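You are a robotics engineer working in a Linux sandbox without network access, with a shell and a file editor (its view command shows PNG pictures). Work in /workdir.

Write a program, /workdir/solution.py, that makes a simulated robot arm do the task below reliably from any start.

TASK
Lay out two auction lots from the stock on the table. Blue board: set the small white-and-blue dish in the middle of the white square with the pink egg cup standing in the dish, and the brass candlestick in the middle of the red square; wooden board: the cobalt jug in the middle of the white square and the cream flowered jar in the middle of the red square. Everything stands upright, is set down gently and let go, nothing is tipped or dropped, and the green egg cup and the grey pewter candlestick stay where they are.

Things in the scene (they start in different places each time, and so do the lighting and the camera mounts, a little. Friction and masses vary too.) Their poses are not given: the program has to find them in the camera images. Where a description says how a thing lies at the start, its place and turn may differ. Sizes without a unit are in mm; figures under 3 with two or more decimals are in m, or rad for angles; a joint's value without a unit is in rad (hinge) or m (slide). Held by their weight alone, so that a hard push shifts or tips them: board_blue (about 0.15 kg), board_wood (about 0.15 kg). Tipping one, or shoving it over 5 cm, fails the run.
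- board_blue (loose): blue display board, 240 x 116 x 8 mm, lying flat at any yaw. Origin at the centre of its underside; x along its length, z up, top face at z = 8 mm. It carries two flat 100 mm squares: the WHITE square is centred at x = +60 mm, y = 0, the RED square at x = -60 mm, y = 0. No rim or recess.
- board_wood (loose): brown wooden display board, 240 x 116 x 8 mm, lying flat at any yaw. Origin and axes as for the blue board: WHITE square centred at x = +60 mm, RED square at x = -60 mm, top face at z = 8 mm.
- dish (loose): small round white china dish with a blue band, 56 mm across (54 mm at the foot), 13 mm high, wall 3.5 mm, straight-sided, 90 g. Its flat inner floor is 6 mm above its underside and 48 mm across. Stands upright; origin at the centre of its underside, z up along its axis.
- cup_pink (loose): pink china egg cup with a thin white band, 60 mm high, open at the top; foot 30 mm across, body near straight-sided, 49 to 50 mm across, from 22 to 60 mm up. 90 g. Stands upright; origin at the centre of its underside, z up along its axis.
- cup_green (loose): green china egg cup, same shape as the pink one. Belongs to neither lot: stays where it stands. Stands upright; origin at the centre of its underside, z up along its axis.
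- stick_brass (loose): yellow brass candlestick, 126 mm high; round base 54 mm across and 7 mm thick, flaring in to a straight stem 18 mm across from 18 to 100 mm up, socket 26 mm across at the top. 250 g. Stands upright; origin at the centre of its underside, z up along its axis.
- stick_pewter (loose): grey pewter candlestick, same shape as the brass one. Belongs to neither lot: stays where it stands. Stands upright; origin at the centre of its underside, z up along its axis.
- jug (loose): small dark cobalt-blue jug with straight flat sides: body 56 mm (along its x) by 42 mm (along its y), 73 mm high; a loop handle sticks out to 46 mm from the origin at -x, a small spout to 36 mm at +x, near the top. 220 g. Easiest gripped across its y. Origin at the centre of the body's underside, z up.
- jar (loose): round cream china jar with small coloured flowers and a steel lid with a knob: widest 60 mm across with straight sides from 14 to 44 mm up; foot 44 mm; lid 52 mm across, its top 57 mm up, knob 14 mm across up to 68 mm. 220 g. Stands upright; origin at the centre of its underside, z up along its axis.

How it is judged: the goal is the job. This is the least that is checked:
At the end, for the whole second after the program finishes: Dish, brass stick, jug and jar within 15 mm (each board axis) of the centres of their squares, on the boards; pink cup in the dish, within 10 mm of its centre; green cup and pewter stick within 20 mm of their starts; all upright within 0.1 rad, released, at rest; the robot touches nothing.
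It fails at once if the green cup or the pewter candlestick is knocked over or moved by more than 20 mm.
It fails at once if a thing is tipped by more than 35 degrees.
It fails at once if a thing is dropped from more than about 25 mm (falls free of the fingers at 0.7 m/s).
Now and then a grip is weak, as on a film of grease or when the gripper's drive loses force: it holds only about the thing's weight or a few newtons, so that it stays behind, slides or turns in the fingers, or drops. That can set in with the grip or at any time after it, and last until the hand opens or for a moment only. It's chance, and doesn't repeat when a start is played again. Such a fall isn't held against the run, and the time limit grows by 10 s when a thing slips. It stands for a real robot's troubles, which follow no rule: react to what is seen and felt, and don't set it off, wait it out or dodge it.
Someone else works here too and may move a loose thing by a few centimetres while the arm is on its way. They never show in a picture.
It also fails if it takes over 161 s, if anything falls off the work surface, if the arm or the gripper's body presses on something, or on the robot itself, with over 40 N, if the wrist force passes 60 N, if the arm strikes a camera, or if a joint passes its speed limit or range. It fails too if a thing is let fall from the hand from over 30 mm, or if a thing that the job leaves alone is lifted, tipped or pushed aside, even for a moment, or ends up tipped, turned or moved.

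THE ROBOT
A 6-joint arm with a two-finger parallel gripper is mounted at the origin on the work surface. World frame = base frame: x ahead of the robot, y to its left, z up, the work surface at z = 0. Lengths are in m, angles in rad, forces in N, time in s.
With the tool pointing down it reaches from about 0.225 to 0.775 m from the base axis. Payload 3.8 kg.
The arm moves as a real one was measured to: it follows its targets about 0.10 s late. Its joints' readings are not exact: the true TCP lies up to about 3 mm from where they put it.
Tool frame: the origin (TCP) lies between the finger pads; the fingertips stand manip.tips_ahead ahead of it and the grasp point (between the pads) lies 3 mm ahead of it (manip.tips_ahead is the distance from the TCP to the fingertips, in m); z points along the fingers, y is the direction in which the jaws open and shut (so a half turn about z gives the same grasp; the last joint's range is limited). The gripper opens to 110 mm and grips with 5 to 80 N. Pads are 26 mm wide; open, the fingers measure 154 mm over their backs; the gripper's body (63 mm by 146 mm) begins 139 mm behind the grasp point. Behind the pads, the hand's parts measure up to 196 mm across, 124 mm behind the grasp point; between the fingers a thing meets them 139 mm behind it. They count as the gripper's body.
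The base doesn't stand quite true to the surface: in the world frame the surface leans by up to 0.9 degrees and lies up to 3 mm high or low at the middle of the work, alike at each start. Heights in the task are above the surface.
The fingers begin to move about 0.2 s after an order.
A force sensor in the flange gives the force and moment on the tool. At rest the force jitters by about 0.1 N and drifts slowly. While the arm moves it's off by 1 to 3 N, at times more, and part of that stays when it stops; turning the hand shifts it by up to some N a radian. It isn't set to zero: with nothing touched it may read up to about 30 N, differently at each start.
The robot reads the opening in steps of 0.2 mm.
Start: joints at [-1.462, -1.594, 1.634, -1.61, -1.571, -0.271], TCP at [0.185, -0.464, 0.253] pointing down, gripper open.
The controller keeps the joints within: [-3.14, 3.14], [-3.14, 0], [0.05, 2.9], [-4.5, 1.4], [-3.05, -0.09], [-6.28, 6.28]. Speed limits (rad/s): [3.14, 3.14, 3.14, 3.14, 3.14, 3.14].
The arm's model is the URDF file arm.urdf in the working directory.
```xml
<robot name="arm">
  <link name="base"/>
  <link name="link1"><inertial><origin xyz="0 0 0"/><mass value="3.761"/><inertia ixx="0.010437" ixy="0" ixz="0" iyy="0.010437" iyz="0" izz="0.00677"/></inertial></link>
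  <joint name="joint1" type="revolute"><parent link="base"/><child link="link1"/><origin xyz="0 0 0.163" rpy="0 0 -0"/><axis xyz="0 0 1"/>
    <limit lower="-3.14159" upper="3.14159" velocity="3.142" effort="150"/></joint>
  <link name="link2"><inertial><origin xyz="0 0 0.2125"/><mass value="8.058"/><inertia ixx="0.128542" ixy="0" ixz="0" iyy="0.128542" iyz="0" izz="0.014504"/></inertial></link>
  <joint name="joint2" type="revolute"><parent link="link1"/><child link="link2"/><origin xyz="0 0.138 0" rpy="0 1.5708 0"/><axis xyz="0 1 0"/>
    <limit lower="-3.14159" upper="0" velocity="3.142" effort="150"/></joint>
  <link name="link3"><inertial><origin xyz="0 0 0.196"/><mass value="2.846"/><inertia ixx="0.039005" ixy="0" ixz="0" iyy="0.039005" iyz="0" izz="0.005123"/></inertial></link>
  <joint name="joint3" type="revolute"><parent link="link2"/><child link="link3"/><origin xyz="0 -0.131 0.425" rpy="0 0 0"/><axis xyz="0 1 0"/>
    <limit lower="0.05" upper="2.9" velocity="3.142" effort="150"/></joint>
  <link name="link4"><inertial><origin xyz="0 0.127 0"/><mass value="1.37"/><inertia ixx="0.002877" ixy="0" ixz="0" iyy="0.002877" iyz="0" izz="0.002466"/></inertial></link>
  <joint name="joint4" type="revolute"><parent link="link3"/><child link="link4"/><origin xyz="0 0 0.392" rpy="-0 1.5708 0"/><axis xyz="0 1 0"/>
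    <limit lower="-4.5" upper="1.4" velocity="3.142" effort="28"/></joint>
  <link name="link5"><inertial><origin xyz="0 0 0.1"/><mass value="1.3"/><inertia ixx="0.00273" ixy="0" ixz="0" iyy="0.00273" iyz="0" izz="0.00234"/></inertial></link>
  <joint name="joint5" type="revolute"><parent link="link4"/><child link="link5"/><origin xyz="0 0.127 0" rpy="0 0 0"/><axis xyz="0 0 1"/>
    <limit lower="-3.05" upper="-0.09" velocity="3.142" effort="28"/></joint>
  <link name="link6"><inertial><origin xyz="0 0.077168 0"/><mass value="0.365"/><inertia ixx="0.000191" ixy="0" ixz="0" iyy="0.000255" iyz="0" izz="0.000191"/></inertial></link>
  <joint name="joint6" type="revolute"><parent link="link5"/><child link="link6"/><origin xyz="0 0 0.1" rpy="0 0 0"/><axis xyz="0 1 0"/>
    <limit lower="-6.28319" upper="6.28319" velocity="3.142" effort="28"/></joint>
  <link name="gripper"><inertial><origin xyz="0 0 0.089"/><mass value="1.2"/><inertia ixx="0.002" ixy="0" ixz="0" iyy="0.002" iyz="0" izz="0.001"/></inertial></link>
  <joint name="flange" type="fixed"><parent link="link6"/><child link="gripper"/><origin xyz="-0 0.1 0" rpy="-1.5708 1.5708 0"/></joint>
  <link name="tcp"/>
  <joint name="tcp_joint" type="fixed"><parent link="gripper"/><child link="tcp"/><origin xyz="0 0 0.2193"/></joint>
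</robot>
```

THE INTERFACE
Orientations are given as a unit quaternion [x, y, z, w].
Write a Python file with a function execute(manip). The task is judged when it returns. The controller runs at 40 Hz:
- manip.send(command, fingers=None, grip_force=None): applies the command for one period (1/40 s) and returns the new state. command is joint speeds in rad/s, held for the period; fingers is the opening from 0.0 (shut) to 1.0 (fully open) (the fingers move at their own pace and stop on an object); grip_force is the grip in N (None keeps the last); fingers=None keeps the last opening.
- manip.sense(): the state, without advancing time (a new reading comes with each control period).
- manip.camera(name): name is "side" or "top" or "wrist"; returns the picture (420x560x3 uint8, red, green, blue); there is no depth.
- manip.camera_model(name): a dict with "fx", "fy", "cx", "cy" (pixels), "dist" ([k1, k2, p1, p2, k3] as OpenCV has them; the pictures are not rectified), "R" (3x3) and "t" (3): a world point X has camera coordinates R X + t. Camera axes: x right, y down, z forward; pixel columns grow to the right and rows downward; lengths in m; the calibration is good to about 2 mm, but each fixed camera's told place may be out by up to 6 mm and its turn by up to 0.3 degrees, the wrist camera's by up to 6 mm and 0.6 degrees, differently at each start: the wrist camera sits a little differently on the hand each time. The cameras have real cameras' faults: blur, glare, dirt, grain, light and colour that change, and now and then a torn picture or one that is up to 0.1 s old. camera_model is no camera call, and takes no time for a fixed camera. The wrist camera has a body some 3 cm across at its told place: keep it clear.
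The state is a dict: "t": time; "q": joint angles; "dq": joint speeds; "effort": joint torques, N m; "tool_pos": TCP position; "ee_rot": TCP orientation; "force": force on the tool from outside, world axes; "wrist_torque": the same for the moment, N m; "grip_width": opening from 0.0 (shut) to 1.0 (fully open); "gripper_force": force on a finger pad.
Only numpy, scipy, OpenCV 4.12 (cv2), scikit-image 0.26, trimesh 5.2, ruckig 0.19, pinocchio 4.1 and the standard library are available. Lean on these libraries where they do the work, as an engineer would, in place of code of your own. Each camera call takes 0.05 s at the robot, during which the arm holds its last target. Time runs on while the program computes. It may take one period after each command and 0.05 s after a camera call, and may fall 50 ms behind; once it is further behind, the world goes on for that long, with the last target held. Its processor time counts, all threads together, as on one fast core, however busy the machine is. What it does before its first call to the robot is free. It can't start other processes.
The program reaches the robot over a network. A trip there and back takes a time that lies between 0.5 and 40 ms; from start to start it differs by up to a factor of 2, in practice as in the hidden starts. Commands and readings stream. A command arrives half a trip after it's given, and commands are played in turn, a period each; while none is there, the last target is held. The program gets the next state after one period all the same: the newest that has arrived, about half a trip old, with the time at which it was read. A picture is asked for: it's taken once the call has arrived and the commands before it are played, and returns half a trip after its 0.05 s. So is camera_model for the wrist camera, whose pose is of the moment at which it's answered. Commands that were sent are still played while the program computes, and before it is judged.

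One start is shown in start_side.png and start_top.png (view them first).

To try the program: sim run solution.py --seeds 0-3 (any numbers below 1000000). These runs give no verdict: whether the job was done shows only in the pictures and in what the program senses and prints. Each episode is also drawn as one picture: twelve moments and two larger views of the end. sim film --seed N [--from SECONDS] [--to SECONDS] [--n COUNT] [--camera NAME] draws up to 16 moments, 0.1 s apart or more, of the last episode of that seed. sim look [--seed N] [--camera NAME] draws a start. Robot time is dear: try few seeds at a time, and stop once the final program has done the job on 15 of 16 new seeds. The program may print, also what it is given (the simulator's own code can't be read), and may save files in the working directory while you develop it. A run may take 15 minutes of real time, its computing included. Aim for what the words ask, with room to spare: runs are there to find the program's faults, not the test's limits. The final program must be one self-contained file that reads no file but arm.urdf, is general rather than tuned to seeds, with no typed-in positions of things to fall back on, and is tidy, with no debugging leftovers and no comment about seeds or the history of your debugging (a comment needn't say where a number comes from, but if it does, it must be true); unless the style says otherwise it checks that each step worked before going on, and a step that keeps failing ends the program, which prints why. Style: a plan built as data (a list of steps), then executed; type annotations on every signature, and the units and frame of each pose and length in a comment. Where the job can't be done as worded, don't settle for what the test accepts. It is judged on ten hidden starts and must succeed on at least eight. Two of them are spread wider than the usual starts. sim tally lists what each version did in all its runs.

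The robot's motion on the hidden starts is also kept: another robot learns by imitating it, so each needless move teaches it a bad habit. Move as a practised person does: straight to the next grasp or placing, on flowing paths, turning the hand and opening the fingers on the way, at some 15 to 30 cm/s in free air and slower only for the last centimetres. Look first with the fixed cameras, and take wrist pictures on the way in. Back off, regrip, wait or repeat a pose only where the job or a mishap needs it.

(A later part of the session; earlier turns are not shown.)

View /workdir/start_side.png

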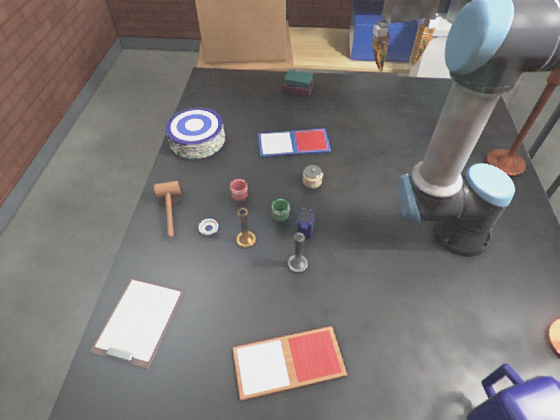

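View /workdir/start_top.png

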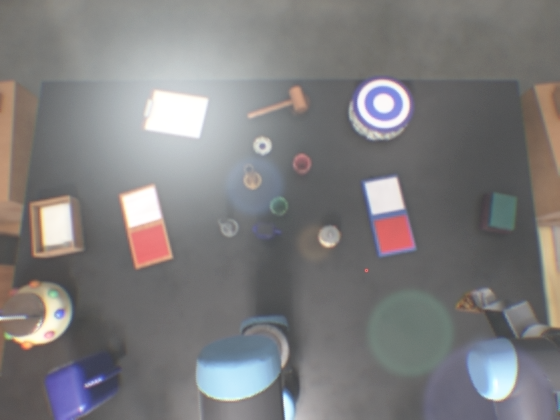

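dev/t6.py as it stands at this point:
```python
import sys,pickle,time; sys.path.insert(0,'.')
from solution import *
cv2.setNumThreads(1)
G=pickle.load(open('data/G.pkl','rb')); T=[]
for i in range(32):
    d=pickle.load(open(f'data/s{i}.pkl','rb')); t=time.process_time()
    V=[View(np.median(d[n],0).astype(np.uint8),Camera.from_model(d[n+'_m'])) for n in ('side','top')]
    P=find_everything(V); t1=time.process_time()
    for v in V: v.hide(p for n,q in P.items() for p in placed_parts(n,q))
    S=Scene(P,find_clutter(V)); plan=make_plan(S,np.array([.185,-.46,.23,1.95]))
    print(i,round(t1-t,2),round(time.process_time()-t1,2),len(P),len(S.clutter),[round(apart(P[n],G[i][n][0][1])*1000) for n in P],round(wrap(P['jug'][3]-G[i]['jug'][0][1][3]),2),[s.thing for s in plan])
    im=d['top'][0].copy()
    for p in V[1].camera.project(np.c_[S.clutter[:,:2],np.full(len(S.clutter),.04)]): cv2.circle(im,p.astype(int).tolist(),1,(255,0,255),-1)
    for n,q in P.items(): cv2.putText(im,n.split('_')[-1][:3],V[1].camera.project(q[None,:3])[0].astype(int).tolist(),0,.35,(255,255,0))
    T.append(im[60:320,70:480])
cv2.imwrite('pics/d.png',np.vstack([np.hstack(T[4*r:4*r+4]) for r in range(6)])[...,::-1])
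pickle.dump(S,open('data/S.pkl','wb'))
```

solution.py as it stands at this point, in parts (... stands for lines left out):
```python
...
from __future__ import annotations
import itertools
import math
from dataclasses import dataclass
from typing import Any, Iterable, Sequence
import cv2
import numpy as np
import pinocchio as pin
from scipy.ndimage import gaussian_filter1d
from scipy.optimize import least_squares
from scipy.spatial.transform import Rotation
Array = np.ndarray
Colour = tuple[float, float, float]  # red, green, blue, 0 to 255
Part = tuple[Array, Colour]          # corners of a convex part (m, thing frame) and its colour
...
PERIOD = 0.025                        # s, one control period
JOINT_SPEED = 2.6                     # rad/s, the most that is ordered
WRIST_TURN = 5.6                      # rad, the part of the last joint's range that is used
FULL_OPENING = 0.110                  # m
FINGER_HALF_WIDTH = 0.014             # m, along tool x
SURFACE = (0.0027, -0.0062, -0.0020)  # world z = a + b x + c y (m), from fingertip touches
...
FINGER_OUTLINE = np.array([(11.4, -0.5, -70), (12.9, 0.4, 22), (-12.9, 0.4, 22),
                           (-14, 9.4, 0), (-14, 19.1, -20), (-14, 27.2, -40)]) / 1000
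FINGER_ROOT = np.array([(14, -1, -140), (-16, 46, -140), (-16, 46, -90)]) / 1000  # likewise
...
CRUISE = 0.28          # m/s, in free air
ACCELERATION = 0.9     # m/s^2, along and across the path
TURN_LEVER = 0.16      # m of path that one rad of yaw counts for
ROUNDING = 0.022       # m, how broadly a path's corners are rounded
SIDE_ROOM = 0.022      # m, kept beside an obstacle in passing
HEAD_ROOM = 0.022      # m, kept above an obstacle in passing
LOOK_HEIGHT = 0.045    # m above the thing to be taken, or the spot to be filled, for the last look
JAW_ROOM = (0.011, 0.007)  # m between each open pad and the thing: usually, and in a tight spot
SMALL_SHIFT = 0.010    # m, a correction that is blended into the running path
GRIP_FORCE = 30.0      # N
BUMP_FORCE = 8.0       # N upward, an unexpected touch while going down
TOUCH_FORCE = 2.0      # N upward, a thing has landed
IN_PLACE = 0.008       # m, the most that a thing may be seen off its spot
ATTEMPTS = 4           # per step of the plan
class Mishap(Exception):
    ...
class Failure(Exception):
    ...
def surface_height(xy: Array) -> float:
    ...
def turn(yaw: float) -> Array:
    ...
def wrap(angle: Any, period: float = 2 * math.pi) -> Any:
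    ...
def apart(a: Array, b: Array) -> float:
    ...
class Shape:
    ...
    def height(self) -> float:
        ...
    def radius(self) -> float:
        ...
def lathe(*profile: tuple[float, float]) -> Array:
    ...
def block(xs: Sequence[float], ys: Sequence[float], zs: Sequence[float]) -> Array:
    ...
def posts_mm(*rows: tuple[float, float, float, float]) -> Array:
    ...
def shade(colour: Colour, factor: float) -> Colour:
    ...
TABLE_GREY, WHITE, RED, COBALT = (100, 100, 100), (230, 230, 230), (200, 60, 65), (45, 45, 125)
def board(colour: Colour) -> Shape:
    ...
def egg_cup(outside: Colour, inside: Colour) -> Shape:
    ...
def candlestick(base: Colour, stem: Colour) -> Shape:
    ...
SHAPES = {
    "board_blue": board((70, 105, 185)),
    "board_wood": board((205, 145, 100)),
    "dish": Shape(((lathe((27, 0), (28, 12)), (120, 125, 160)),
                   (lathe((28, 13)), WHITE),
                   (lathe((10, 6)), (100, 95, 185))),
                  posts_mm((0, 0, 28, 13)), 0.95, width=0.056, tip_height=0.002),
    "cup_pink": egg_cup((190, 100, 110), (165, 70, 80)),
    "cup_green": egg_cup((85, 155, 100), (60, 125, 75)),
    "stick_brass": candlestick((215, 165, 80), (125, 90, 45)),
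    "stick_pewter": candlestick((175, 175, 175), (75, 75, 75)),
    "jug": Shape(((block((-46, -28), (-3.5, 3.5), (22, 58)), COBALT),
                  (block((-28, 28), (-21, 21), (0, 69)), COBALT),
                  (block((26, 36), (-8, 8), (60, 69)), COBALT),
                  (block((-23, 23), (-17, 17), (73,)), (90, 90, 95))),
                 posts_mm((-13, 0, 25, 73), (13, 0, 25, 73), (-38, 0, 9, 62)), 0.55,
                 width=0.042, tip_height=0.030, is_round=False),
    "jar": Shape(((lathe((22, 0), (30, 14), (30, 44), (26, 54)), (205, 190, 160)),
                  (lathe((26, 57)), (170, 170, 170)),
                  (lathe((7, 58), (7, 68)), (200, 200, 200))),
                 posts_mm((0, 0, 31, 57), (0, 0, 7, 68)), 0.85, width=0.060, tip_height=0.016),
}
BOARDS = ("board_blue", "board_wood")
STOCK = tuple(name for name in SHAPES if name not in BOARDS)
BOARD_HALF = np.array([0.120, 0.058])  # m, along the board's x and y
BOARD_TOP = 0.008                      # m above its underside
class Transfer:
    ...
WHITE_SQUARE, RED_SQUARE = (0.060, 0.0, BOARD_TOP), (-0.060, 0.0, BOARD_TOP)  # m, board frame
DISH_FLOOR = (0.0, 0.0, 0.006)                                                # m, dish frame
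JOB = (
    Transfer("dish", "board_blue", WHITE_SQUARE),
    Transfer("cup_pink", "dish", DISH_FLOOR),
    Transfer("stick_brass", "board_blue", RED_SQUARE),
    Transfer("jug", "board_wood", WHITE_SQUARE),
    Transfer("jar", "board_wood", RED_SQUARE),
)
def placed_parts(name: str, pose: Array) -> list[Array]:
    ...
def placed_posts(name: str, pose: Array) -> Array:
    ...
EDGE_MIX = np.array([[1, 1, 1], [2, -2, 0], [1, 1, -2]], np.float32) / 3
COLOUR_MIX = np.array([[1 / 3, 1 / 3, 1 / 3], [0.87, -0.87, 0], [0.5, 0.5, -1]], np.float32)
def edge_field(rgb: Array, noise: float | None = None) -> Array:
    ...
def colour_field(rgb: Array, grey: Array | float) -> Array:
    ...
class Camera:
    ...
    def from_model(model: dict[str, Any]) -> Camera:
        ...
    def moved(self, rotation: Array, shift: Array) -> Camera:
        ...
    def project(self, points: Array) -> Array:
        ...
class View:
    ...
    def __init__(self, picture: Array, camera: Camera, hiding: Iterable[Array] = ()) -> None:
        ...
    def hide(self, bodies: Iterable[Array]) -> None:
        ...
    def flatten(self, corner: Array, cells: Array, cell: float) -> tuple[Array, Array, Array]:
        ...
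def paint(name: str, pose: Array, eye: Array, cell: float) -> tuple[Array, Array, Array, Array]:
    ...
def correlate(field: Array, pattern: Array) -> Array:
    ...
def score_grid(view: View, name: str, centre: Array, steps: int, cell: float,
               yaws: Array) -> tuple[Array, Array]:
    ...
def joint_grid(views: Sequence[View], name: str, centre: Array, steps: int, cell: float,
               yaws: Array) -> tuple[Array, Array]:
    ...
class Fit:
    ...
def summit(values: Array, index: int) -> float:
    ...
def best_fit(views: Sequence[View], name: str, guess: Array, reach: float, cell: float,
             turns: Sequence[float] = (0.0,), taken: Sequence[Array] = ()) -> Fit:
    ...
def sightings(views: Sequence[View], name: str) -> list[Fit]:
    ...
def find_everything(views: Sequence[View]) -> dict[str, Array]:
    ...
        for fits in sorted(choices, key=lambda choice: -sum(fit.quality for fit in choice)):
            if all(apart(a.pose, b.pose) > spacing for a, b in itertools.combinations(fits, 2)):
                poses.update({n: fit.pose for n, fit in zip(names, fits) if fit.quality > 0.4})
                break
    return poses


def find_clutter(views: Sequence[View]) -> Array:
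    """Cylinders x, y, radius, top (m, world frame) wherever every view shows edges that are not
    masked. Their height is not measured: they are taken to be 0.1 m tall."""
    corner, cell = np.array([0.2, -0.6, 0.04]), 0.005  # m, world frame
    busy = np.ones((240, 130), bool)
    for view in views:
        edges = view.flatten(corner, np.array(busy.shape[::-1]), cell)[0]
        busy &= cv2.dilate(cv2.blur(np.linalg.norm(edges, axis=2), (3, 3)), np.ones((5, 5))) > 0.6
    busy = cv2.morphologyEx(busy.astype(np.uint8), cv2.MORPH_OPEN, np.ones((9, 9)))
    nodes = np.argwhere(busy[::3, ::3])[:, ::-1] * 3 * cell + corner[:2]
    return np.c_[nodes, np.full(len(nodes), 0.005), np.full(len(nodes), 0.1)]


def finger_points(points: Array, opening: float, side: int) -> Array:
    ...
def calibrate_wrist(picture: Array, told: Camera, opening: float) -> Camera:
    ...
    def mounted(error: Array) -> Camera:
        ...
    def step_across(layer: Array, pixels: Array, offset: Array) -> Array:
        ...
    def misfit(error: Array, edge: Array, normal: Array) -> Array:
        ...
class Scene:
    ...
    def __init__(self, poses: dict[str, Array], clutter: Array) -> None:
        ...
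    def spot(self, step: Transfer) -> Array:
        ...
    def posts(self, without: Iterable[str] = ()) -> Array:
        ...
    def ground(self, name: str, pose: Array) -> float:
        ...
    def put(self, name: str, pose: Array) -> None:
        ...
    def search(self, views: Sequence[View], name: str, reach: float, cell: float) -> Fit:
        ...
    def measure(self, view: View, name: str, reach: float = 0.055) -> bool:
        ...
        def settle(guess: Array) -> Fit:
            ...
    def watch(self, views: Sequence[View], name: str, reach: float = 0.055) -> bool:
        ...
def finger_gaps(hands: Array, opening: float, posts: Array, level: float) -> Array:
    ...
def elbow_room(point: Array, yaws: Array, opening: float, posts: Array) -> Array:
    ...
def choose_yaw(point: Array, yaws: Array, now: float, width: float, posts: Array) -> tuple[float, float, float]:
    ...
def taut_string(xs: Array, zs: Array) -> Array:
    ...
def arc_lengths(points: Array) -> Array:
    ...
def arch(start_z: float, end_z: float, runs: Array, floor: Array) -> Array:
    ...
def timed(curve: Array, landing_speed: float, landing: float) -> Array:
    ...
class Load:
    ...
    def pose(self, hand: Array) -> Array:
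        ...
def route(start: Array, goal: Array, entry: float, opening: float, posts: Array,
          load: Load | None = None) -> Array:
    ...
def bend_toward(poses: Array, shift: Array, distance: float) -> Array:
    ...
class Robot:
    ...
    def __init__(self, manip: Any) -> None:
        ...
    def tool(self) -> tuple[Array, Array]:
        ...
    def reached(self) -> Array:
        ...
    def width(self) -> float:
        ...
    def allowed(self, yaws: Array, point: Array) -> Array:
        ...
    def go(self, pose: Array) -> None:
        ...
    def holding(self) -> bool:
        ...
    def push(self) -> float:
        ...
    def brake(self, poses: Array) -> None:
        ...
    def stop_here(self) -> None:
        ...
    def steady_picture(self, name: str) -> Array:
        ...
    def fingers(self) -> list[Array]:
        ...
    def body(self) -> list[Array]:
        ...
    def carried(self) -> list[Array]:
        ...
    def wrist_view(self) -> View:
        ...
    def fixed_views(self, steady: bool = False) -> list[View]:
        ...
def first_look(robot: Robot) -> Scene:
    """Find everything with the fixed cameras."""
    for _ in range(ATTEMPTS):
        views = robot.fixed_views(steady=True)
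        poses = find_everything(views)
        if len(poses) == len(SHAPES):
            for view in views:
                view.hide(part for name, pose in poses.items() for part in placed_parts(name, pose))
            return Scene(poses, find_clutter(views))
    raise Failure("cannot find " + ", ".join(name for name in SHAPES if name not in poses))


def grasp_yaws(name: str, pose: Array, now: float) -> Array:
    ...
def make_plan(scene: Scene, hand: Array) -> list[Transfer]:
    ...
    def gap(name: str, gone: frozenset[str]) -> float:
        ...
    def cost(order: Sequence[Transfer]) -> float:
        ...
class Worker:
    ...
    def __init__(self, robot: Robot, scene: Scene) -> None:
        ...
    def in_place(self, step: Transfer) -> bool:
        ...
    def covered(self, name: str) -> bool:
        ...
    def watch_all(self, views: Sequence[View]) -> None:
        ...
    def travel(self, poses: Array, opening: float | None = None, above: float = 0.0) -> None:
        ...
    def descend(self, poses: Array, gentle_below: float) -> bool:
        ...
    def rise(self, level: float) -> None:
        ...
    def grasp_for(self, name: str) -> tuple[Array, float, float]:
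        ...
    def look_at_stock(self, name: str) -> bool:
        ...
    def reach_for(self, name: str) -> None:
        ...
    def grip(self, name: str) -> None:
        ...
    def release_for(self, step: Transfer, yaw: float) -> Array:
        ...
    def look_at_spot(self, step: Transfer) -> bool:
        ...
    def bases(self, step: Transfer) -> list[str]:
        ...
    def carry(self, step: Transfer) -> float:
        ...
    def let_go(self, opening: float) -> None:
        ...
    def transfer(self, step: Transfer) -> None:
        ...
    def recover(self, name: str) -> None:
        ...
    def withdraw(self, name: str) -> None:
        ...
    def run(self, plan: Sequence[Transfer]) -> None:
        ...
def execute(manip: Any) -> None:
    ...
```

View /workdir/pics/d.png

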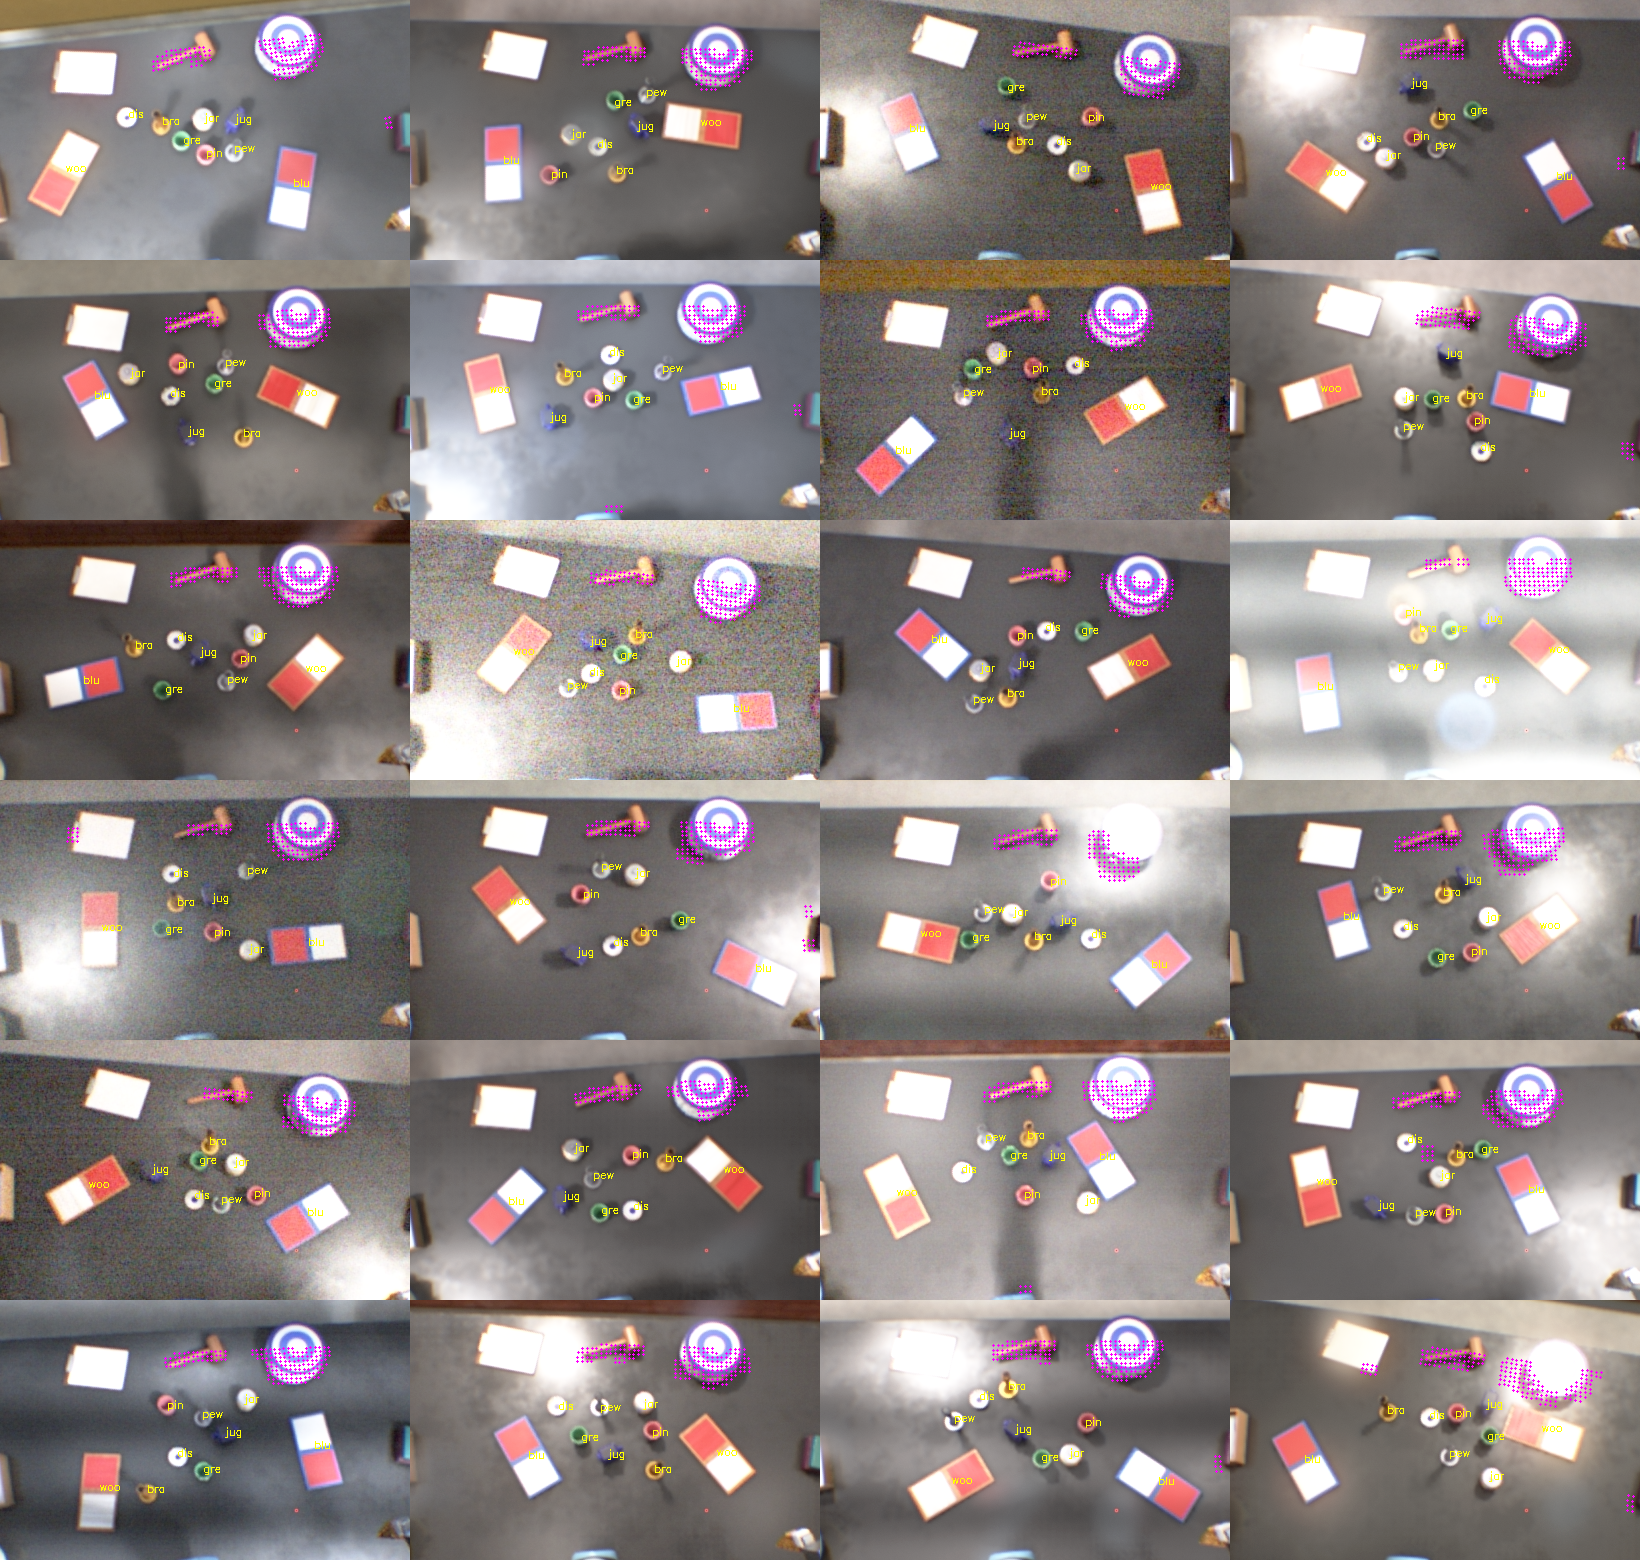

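```bash
cd /workdir; python - <<'E'
s=open('solution.py').read()
s=s.replace('''            return Scene(poses, find_clutter(views))''','''            return Scene(poses, find_clutter(views, [poses[name] for name in STOCK]))''')
s=s.replace('''def find_clutter(views: Sequence[View]) -> Array:
    """Cylinders x, y, radius, top (m, world frame) wherever every view shows edges that are not
    masked. Their height is not measured: they are taken to be 0.1 m tall."""''','''def find_clutter(views: Sequence[View], stock: Sequence[Array]) -> Array:
    """Cylinders x, y, radius, top (m, world frame) wherever every view shows unmasked edges, away
    from the stock's poses and shadows. Their height is not measured but taken to be 0.1 m."""''')
s=s.replace('''    return np.c_[nodes, np.full''','''    for pose in stock:
        nodes = nodes[np.hypot(*(nodes - pose[:2]).T) > 0.075]
    return np.c_[nodes, np.full''')
open('solution.py','w').write(s)
E
cat > dev/t7.py <<'E'
import sys,pickle,time; sys.path.insert(0,'.')
from solution import *
S=pickle.load(open('data/S.pkl','rb')); hand=np.array([.185,-.46,.23,1.95]); im=np.full((1100,1500,3),255,np.uint8)
def show(p,row,col):
    d=np.hypot(*(p[:,:2]-p[0,:2]).T); v=np.linalg.norm(np.diff(p[:,:3],axis=0),axis=1)*40
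    for a,z in zip(d,p[:,2]): cv2.circle(im,(int(20+col*750+a*800),int(row*210+220-z*800)),1,(0,0,0),-1)
    for k,a in enumerate(v): cv2.circle(im,(int(500+col*750+k*1.5),int(row*210+220-a*500)),1,(0,0,255),-1)
    print(len(p)/40,v.max().round(3),(np.linalg.norm(np.diff(p[:,:3],2,axis=0),axis=1).max()*1600).round(2),p[-1].round(4))
for r,st in enumerate(make_plan(S,hand)):
    n=st.thing; sh=SHAPES[n]; pt=S.poses[n][:3]+[0,0,sh.tip_height]; t=time.process_time()
    yaw,op,gap=choose_yaw(pt,grasp_yaws(n,S.poses[n],hand[3]),hand[3],sh.width,S.posts([n])); g=np.r_[pt,yaw]
    p=route(hand,g,S.poses[n][2]+sh.height+LOOK_HEIGHT,op,S.posts()); print(n,op,round(gap,3),round(time.process_time()-t,3),g.round(4)); show(p,r,0)
    L=Load(n,0,sh.tip_height,0,sh.width); lifted=placed_posts(n,S.poses.pop(n)); lifted[:,3]-=L.drop; hand=np.r_[S.spot(st)+[0,0,L.drop],yaw]
    show(route(g,hand,hand[2]+LOOK_HEIGHT,sh.width,np.vstack([S.posts(),lifted]),L),r,1); S.put(n,L.pose(hand))
cv2.imwrite('pics/d.png',im)
E
OMP_NUM_THREADS=1 python dev/t7.py
```

View /workdir/pics/d.png

```text
jar 0.08199999999999999 0.027 0.003 [ 0.4183 -0.1423  0.0164  1.0773]
2.55 0.273 1.12 [ 0.4183 -0.1423  0.0164  1.0773]
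3.875 0.28 1.14 [0.4967 0.4714 0.0229 1.0773]
dish 0.078 0.053 0.002 [0.4739 0.0383 0.0017 1.0773]
2.775 0.28 1.17 [0.4739 0.0383 0.0017 1.0773]
3.125 0.28 1.12 [ 0.4922 -0.3791  0.0108  1.0773]
cup_pink 0.07200000000000001 0.04 0.002 [ 0.6197 -0.0758  0.024   1.0773]
2.35 0.28 1.13 [ 0.6197 -0.0758  0.024   1.0773]
2.925 0.28 1.12 [ 0.4922 -0.3791  0.0394  1.0773]
stick_brass 0.048 0.025 0.001 [ 0.5556 -0.1813  0.0696  1.2519]
2.125 0.278 1.15 [ 0.5556 -0.1813  0.0696  1.2519]
2.575 0.28 1.18 [ 0.3739 -0.3591  0.0788  1.2519]
jug 0.064 1.0 0.001 [ 0.5    -0.0928  0.0298  1.6004]
2.45 0.275 1.17 [ 0.5    -0.0928  0.0298  1.6004]
3.275 0.28 1.17 [0.444  0.3636 0.0369 1.6004]
```

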